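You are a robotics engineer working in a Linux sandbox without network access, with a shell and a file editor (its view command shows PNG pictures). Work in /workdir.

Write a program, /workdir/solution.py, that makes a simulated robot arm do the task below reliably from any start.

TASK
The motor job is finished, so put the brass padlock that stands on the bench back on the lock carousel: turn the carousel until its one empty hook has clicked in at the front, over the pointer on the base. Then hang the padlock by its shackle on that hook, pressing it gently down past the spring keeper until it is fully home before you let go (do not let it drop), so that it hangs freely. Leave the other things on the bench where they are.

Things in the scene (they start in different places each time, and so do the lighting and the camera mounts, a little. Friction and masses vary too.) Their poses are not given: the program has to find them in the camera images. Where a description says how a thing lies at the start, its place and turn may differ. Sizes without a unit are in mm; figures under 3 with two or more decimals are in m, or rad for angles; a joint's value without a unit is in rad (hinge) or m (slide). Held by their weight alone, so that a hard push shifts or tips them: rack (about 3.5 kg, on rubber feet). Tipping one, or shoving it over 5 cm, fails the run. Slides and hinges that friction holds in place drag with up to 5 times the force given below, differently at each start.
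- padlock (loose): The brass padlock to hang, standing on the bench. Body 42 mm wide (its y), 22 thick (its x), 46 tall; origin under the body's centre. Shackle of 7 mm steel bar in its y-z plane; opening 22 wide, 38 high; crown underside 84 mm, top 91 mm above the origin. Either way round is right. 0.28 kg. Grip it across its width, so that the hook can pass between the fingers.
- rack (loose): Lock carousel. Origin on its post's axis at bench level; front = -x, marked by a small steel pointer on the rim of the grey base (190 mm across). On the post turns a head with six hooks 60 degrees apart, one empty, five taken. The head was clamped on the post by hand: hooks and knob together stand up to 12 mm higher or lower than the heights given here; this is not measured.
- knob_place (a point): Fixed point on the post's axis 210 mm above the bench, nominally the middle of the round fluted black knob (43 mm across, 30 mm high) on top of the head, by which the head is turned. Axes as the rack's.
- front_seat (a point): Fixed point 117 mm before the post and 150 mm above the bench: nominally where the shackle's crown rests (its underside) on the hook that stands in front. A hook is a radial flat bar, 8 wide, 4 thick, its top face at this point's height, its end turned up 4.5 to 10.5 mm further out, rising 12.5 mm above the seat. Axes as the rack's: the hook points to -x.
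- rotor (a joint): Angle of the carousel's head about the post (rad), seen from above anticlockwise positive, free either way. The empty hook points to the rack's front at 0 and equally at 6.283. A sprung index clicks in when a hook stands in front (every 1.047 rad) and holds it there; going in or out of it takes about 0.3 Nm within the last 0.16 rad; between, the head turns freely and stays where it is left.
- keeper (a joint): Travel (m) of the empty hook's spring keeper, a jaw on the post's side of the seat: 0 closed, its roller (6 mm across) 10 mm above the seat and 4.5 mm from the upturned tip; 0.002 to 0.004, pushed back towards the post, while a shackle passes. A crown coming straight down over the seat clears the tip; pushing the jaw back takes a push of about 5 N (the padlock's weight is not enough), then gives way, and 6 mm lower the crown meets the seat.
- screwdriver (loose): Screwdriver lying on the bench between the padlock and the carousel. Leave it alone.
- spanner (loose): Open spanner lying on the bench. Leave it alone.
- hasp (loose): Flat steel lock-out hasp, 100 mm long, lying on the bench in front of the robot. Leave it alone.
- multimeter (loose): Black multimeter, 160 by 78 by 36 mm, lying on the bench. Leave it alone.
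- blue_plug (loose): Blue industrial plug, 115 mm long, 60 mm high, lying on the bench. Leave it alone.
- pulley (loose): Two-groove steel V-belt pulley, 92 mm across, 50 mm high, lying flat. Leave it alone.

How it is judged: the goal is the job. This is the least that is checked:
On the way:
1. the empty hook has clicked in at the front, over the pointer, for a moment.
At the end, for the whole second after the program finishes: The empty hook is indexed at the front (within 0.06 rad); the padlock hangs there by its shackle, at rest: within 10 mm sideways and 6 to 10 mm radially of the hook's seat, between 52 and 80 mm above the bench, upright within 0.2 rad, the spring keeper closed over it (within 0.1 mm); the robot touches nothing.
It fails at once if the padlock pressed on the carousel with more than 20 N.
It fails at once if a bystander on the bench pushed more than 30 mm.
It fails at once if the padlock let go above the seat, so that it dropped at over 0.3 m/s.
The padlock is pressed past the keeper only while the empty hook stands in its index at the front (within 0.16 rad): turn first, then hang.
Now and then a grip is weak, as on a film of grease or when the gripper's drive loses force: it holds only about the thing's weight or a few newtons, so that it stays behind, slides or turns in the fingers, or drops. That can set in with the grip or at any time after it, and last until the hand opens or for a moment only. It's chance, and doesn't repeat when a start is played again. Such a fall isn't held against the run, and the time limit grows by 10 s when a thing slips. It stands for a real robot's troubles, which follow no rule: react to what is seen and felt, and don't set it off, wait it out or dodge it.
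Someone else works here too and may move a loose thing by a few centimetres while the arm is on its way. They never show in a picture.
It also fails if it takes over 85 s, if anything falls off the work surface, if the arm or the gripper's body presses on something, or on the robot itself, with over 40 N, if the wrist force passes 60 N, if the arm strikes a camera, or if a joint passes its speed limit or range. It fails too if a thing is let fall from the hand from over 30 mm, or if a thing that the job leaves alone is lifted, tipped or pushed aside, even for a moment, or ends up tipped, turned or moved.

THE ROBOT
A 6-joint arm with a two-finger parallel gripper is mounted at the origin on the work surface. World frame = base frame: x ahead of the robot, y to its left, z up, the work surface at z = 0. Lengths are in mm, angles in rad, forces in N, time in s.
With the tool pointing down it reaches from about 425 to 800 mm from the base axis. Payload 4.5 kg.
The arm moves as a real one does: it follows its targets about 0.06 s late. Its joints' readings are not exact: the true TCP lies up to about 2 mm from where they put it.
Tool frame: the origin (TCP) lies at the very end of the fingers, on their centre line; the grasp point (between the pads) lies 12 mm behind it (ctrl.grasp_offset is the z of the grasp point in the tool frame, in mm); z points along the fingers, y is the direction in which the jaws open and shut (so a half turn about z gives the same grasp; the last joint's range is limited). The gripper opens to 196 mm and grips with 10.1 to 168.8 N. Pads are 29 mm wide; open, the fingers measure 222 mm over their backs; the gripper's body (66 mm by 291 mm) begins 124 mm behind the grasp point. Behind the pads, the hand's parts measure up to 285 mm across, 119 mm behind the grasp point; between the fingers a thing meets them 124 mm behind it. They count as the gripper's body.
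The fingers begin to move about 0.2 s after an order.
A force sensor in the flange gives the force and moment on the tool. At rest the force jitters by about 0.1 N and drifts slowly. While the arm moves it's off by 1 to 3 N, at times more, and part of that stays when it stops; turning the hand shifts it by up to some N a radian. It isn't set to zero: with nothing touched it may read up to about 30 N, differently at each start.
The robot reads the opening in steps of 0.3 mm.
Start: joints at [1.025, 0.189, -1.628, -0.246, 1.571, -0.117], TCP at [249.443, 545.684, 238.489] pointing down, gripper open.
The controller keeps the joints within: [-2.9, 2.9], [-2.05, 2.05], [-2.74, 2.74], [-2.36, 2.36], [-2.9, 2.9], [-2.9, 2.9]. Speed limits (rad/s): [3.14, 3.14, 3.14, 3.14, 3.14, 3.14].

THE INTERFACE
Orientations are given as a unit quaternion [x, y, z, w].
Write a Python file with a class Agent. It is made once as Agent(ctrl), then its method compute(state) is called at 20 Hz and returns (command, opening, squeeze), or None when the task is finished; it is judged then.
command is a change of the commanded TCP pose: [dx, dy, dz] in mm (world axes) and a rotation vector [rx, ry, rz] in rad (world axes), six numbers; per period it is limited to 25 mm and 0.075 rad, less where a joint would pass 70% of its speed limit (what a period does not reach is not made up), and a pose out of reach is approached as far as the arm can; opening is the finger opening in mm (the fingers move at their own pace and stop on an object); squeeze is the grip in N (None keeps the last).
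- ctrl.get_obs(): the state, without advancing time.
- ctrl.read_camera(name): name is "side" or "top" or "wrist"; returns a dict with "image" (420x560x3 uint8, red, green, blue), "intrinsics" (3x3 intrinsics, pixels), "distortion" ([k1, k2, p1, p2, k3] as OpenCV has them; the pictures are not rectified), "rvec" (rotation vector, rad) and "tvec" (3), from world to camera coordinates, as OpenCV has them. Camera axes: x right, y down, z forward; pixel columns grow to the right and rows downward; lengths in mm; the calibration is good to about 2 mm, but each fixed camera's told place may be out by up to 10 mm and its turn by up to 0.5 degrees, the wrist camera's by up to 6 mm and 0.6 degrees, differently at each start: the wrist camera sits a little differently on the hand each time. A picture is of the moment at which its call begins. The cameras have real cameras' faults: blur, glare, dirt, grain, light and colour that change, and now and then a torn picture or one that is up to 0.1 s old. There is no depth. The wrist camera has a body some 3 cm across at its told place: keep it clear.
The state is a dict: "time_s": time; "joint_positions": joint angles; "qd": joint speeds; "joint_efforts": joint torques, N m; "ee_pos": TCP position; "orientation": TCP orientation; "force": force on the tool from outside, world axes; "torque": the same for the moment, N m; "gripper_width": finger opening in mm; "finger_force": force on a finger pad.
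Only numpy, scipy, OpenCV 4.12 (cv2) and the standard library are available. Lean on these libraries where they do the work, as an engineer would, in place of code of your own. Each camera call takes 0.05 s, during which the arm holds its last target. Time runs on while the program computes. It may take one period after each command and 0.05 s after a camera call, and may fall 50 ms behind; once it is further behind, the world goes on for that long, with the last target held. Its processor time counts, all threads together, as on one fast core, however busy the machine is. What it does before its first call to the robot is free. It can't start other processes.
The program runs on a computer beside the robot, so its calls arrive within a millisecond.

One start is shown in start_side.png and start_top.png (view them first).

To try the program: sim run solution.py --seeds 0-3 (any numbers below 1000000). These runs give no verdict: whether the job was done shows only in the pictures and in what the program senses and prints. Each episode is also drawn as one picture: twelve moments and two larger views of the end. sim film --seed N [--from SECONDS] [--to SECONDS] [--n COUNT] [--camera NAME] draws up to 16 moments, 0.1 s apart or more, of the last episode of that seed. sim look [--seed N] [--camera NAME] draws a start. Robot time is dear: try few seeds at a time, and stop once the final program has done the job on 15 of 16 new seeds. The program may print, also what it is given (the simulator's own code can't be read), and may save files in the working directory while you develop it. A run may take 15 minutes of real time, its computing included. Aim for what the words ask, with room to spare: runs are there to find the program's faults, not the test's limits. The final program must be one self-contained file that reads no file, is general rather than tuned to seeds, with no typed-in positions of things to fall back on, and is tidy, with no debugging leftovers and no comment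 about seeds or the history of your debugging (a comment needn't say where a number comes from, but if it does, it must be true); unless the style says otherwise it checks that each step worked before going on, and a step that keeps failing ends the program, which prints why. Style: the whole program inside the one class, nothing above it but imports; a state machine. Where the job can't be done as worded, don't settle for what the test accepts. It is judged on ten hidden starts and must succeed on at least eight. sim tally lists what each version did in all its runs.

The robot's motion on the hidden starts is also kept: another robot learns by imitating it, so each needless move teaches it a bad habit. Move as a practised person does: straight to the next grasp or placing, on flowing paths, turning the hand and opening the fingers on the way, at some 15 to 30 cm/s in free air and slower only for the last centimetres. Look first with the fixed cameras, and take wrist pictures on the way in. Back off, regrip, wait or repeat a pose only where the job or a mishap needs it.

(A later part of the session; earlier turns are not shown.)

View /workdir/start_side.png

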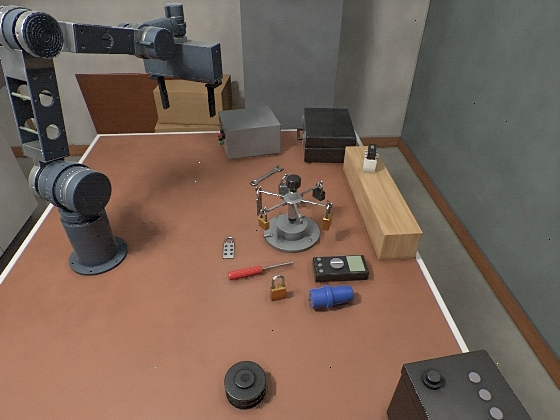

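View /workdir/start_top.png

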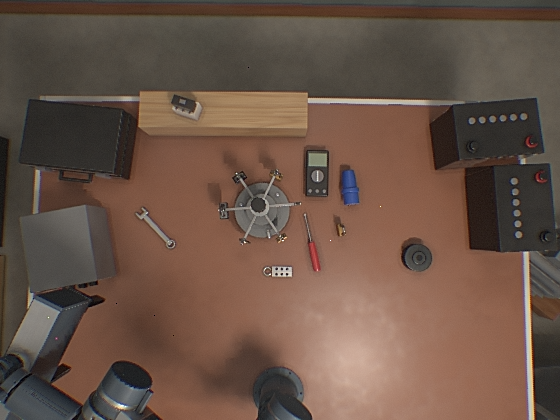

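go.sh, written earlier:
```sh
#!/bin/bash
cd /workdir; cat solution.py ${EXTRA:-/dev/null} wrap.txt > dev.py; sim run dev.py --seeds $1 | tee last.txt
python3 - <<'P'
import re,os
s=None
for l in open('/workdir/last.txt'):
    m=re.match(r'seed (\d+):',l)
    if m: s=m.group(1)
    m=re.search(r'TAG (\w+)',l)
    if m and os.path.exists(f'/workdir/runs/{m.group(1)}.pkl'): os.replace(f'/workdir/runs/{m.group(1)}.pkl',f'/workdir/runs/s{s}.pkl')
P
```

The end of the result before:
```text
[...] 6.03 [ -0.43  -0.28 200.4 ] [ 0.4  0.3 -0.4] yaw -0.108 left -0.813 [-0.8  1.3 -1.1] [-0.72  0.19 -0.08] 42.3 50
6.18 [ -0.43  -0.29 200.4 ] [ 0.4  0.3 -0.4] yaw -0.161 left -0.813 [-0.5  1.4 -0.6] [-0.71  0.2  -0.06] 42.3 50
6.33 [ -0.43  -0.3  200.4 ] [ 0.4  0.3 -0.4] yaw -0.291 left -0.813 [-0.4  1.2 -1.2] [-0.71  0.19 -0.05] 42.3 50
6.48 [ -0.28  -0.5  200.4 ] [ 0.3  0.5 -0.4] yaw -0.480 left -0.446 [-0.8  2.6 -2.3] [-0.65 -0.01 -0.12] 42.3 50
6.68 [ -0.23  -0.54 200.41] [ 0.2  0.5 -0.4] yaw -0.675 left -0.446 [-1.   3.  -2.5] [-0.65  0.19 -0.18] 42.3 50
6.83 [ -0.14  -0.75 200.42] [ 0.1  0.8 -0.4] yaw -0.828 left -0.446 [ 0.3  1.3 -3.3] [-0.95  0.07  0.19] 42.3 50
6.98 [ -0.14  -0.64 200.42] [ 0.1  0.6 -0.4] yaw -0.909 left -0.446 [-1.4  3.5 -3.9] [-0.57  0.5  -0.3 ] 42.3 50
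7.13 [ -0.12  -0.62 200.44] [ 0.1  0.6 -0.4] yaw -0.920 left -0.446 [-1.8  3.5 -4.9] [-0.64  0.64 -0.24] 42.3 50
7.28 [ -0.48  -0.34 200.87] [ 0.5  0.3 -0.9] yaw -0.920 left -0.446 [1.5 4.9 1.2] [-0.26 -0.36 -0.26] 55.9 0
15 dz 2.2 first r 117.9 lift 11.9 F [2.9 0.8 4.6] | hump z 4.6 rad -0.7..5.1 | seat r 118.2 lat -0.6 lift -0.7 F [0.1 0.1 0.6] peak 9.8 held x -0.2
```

```bash
cd /workdir && md5sum solution.py && sim run solution.py --seeds 200-203
```

```text
5d4a9131c934f9f22a177fd92384f6e5  solution.py
seed 200: ran (20.44 s, 0.19 s of it while the program computed)
  peaks (forces smoothed over 0.04 s; joint_speed as a share of its limit): {'wrist_N': 12.37, 'joint_speed': 0.47}
seed 201: ran (17.27 s, 0.12 s of it while the program computed)
  peaks (forces smoothed over 0.04 s; joint_speed as a share of its limit): {'wrist_N': 7.31, 'joint_speed': 0.42}
seed 202: ran (19.38 s, 0.18 s of it while the program computed)
  peaks (forces smoothed over 0.04 s; joint_speed as a share of its limit): {'wrist_N': 10.65, 'joint_speed': 0.57}
seed 203: ran (18.25 s, 0.15 s of it while the program computed)
  peaks (forces smoothed over 0.04 s; joint_speed as a share of its limit): {'wrist_N': 12.93, 'joint_speed': 0.42}; upsets: ['padlock was moved 23 mm at 8.5 s']
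seed 200 drawn, picture: /workdir/pics/film_39_200.png
seed 201 drawn, picture: /workdir/pics/film_39_201.png
seed 202 drawn, picture: /workdir/pics/film_39_202.png
seed 203 drawn, picture: /workdir/pics/film_39_203.png
4 run
```

```bash
cd /workdir && cat > ends.py <<'E'
import sys,glob,cv2,numpy as np,os
rows=[]
for s in sys.argv[1:]:
    f=max(glob.glob(f'pics/film_*_{s}.png'),key=os.path.getmtime); im=cv2.imread(f)
    row=np.hstack([im[675:1000,80:520], im[740:1065,620:1180], cv2.resize(im[25:175,60:260],(433,325)), cv2.resize(im[475:625,960:1160],(433,325))])
    cv2.putText(row,s,(5,25),0,.8,(0,255,255),2); rows.append(row)
cv2.imwrite('pics/ends.png',np.vstack(rows))
E
python3 ends.py 200 201 202 203
```

View /workdir/pics/ends.png

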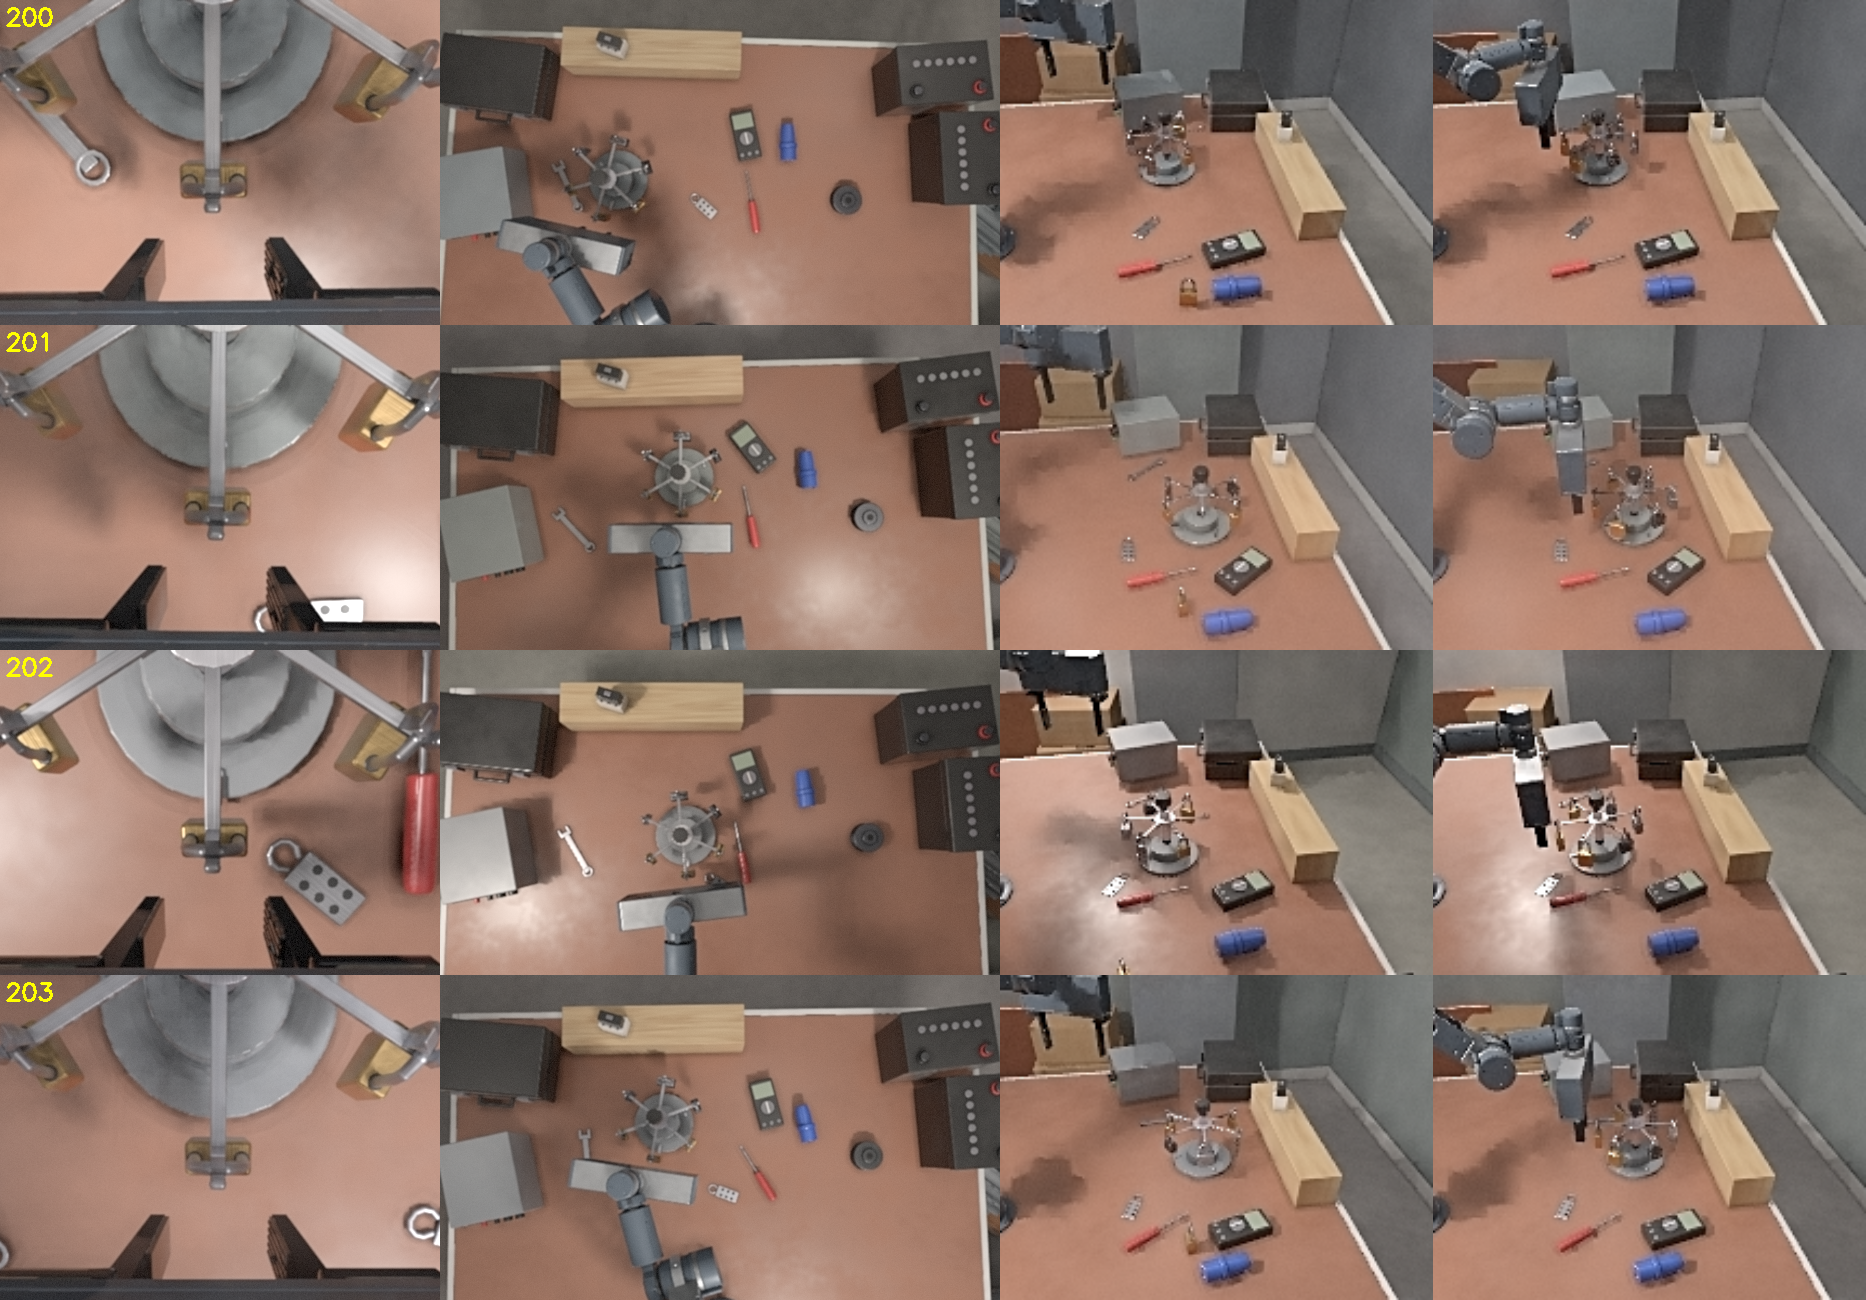

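```bash
cd /workdir && python3 -c "
import cv2,numpy as np
cv2.imwrite('pics/a.png',np.hstack([cv2.resize(cv2.imread(f'pics/film_39_{s}.png')[675:915,160:430],None,fx=3,fy=3,interpolation=cv2.INTER_CUBIC) for s in (202,200)]))"; sim run solution.py --seeds 204-207; python3 ends.py 204 205 206 207
```

View /workdir/pics/a.png

View /workdir/pics/ends.png

```text
seed 204: ran (18.89 s, 0.19 s of it while the program computed)
  peaks (forces smoothed over 0.04 s; joint_speed as a share of its limit): {'wrist_N': 7.42, 'joint_speed': 0.43}
seed 205: ran (20.29 s, 0.19 s of it while the program computed)
  peaks (forces smoothed over 0.04 s; joint_speed as a share of its limit): {'wrist_N': 7.31, 'joint_speed': 0.5}; upsets: ['padlock was moved 21 mm at 8.4 s']
seed 206: ran (17.94 s, 0.19 s of it while the program computed)
  peaks (forces smoothed over 0.04 s; joint_speed as a share of its limit): {'wrist_N': 6.97, 'joint_speed': 0.42}; upsets: ['padlock was moved 22 mm at 8.0 s']
seed 207: ran (19.17 s, 0.17 s of it while the program computed)
  peaks (forces smoothed over 0.04 s; joint_speed as a share of its limit): {'wrist_N': 12.42, 'joint_speed': 0.55}; upsets: ['padlock was moved 16 mm at 8.6 s']
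seed 204 drawn, picture: /workdir/pics/film_43_204.png
seed 205 drawn, picture: /workdir/pics/film_43_205.png
seed 206 drawn, picture: /workdir/pics/film_43_206.png
seed 207 drawn, picture: /workdir/pics/film_43_207.png
4 run
```

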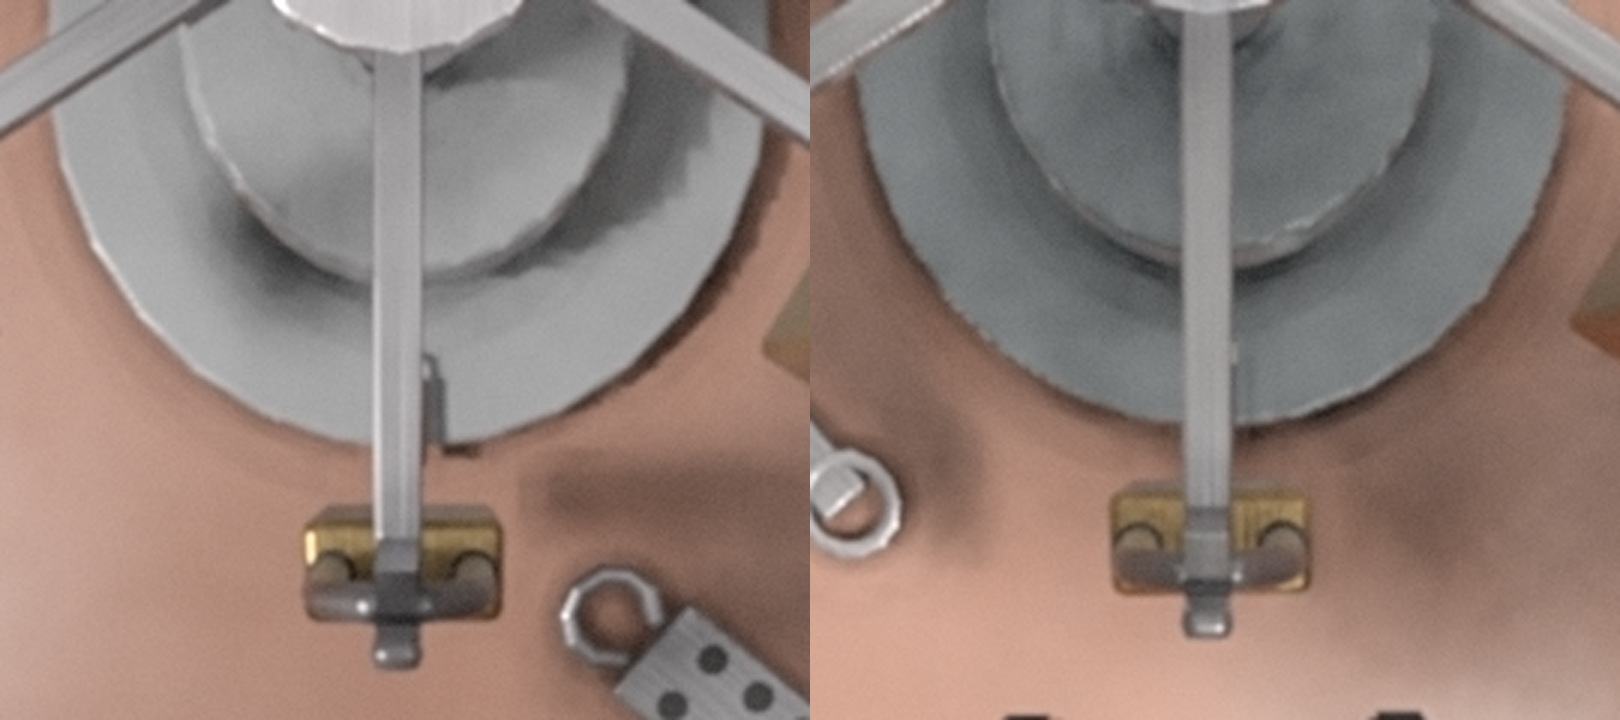

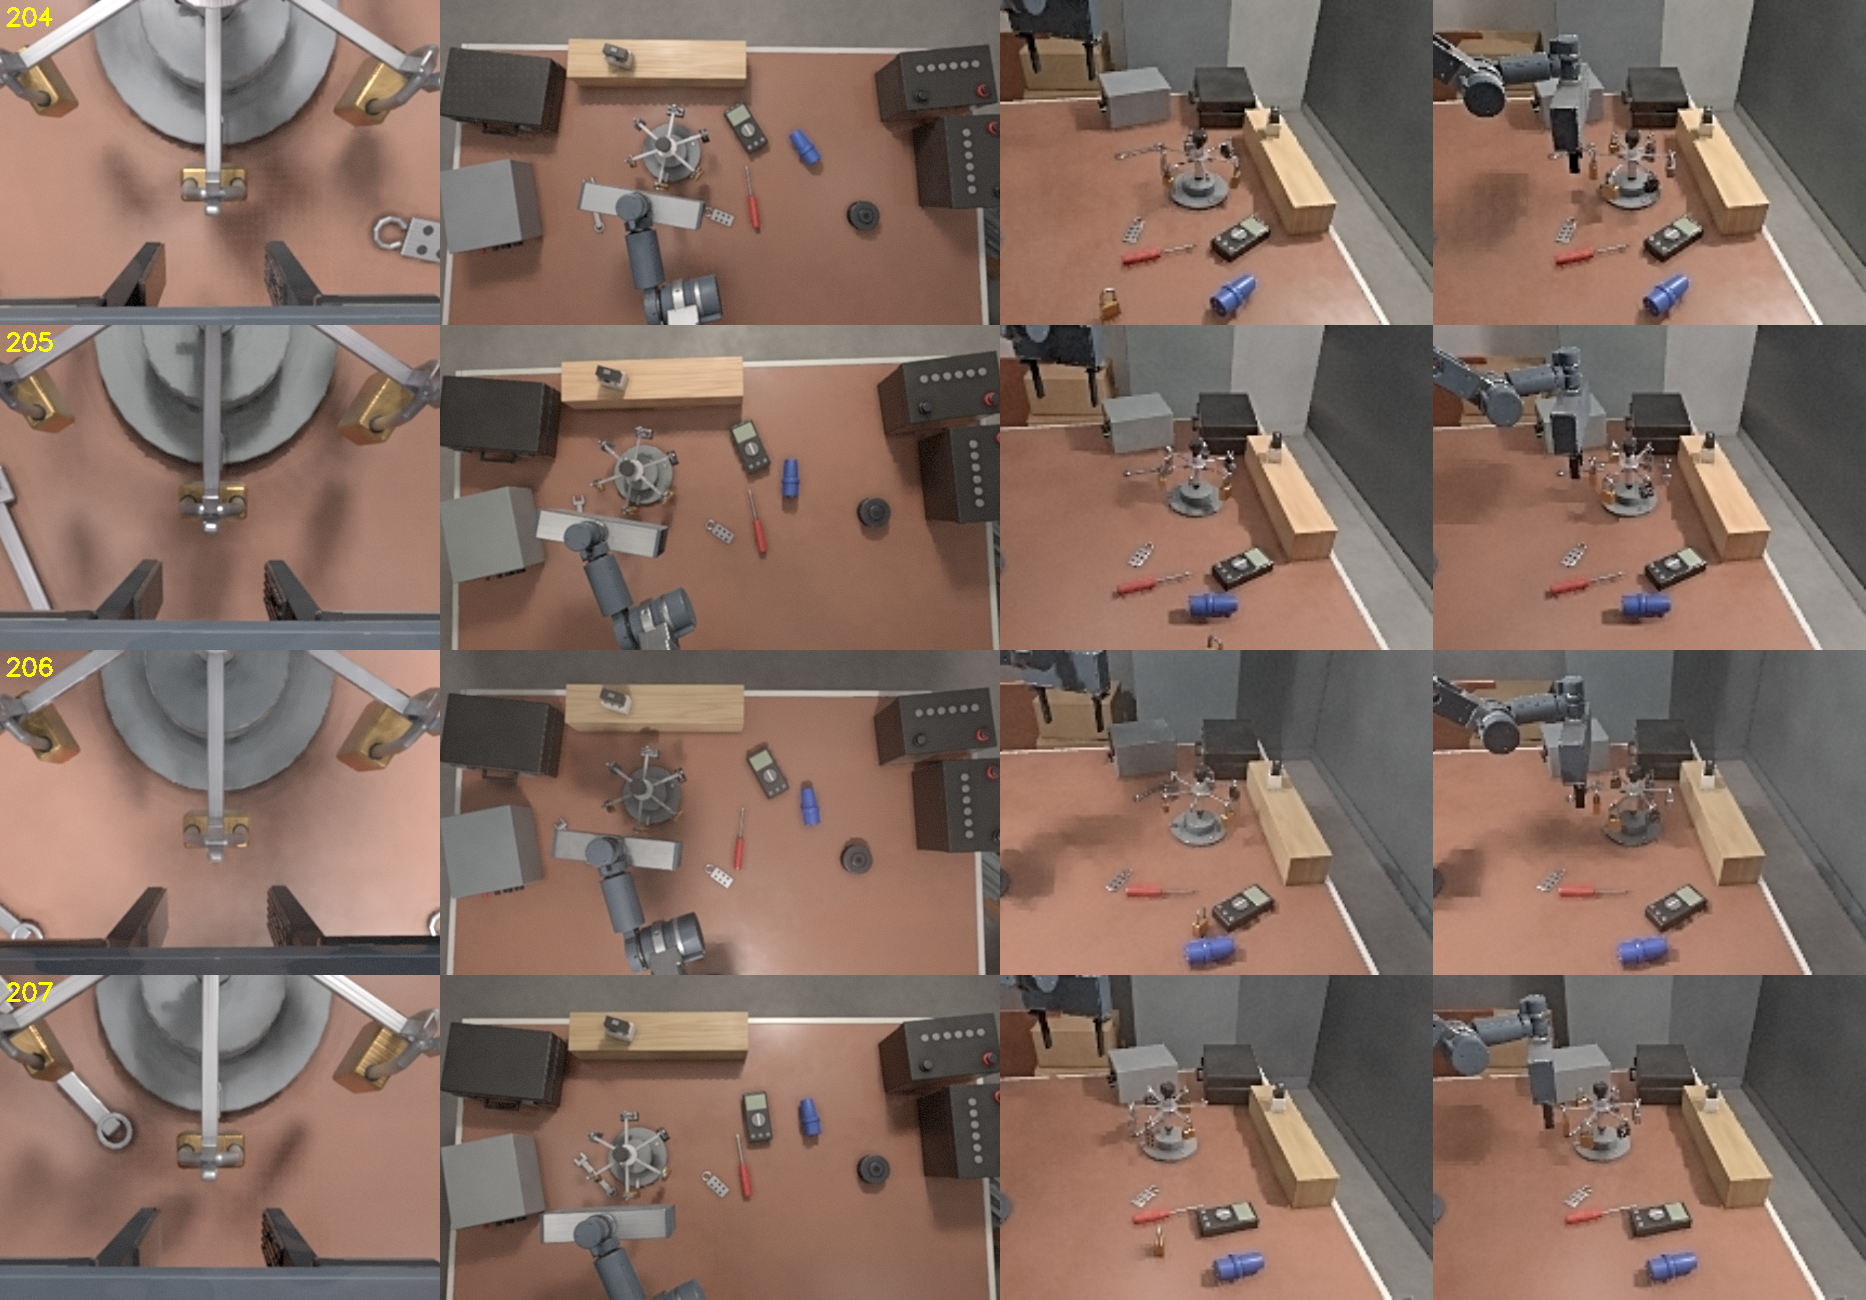

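```bash
cd /workdir && sim run solution.py --seeds 208-211; python3 ends.py 208 209 210 211
```

View /workdir/pics/ends.png

```text
seed 208: ran (19.16 s, 0.16 s of it while the program computed)
  peaks (forces smoothed over 0.04 s; joint_speed as a share of its limit): {'wrist_N': 12.33, 'joint_speed': 0.43}
seed 209: ran (18.67 s, 0.27 s of it while the program computed)
  peaks (forces smoothed over 0.04 s; joint_speed as a share of its limit): {'wrist_N': 13.51, 'joint_speed': 0.42}
seed 210: ran (2.58 s, 0.63 s of it while the program computed)
  peaks (forces smoothed over 0.04 s; joint_speed as a share of its limit): {'wrist_N': 0.19, 'joint_speed': 0.01}
  printed:
    0.4 s: the padlock was not found, trying again.
    0.7 s: the padlock was not found, trying again.
    1.0 s: the padlock was not found, trying again.
    Giving up: the padlock was not found.
seed 211: ran (17.7 s, 0.35 s of it while the program computed)
  peaks (forces smoothed over 0.04 s; joint_speed as a share of its limit): {'wrist_N': 11.41, 'joint_speed': 0.42}; upsets: ['padlock was moved 22 mm at 8.0 s']
seed 208 drawn, picture: /workdir/pics/film_47_208.png
seed 209 drawn, picture: /workdir/pics/film_47_209.png
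seed 210 drawn, picture: /workdir/pics/film_47_210.png
seed 211 drawn, picture: /workdir/pics/film_47_211.png
4 run
```

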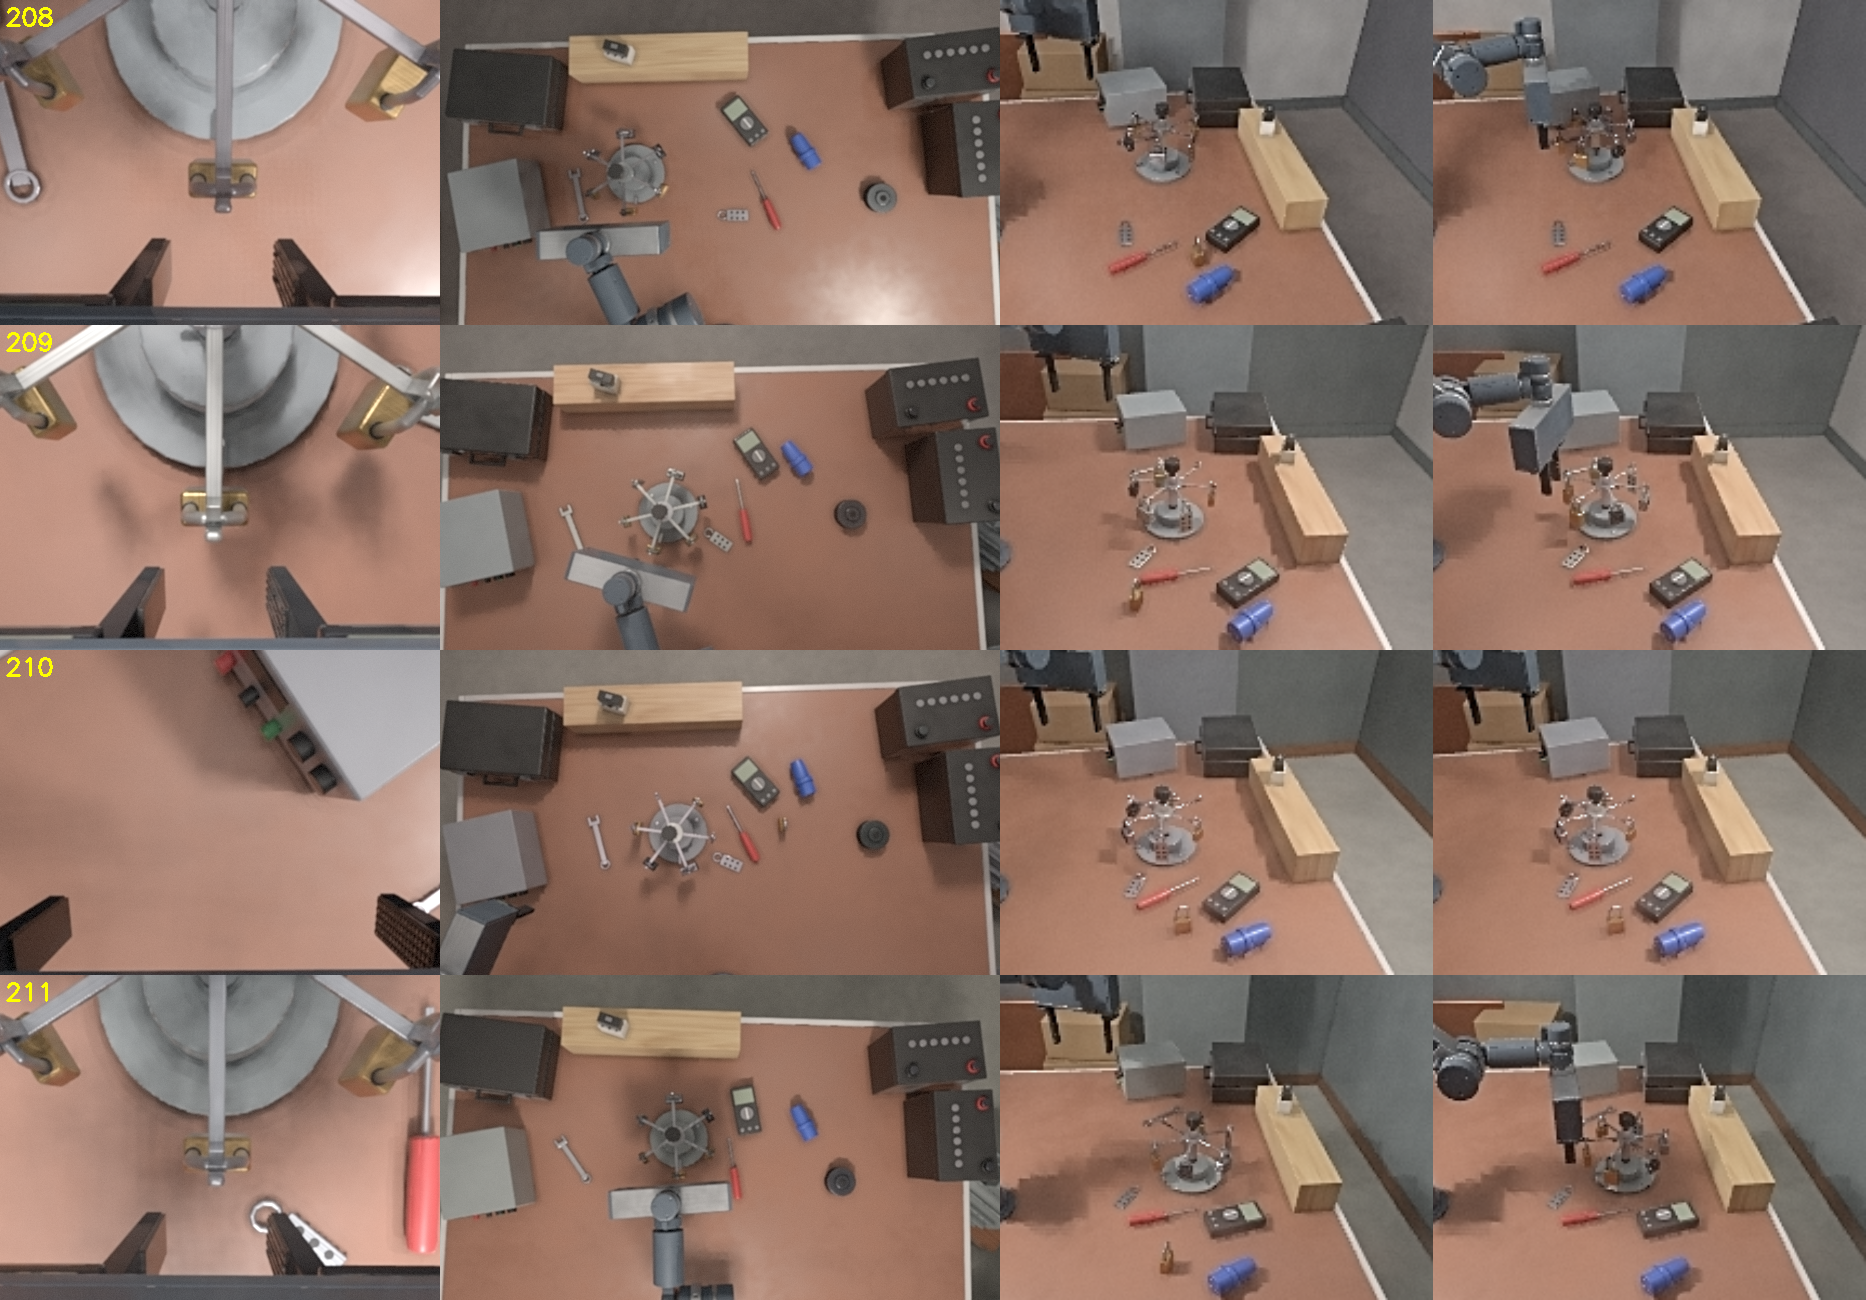

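```bash
cd /workdir && cat t14.py; ls; ./go.sh 210
```

```text
from lib import *
from solution import Agent
def top2(m):
    m=m.copy();i,j=np.unravel_index(m.argmax(),m.shape);v=m[i,j];m[max(i-8,0):i+9,max(0,j-8):j+9]=0;return i,j,v,m.max()
a=Agent(None);x,y=np.meshgrid(np.arange(250,850,5.),np.arange(-650,650,5.))
for f in sorted(glob.glob('runs/s*.pkl')):
    d=pickle.load(open(f,'rb'));P=d['pics'];t,s=a.view(P[1]),a.view(P[2]);a.find_rack(t,s)
    A,B=a.brass_spots(t,x,y,25),a.brass_spots(s,x,y,25);k=np.hypot(x-a.rack['mean'][0],y-a.rack['mean'][1])>150;i,j,v,w=top2(np.sqrt(A*B)*k)
    print(f,x[i,j],y[i,j],'%.3f %.3f top %.3f side %.3f'%(v,w,A[i,j],B[i,j]));o=''
    for n,p in enumerate(P):
        if p['state']!='reach_lock' or n>22: continue
        b=replay(d,n,Agent,a);b.lock['mean'][:2]=x[i,j],y[i,j];v=b.wrist_view();X,Y=np.meshgrid(*(c+np.arange(-75,76,5.) for c in b.lock['mean'][:2]));b.hide_locks(v,v['free'],b.placed(b.rack['mean']))
        I,J,vv,w=top2(b.brass_spots(v,X,Y,42));got=[];b.update=lambda tr,view,T,*r:got.append(T);t0=time.time();b.watch_lock();t0=time.time()-t0
        o+=' [%.2f/%.2f '%(vv,w)+('%.0f,%.0f %.2f d%.0f]'%(*got[0][:2,3],yaw(got[0]),np.hypot(got[0][0,3]-X[I,J],got[0][1,3]-Y[I,J])) if got else '-]')
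    print('    ',o,'%.3f'%t0)
__pycache__
an.py
an2.py
an3.py
cap.py
data
dev.py
ed.py
edl.py
ends.py
fly.py
go.sh
inj_drop.txt
inj_knob.txt
inj_top.txt
kin.py
last.txt
lib.py
looks
mock.py
pics
runs
sh.py
solution.py
start_side.png
start_top.png
t1.py
t10.py
t11.py
t12.py
t13.py
t14.py
t2.py
t20.py
t3.py
t4.py
t5.py
t6.py
t7.py
t8.py
t9.py
v.py
v2.py
v3.py
v4.py
v5.py
vis.py
wrap.txt
seed 210: ran (2.53 s, 0.58 s of it while the program computed)
  peaks (forces smoothed over 0.04 s; joint_speed as a share of its limit): {'wrist_N': 0.19, 'joint_speed': 0.01}
  printed:
    0.3 s: the padlock was not found, trying again.
    0.6 s: the padlock was not found, trying again.
    0.9 s: the padlock was not found, trying again.
    Giving up: the padlock was not found.
    TAG 6f2a9bed failed
seed 210 drawn, picture: /workdir/pics/film_48_210.png
1 run
```

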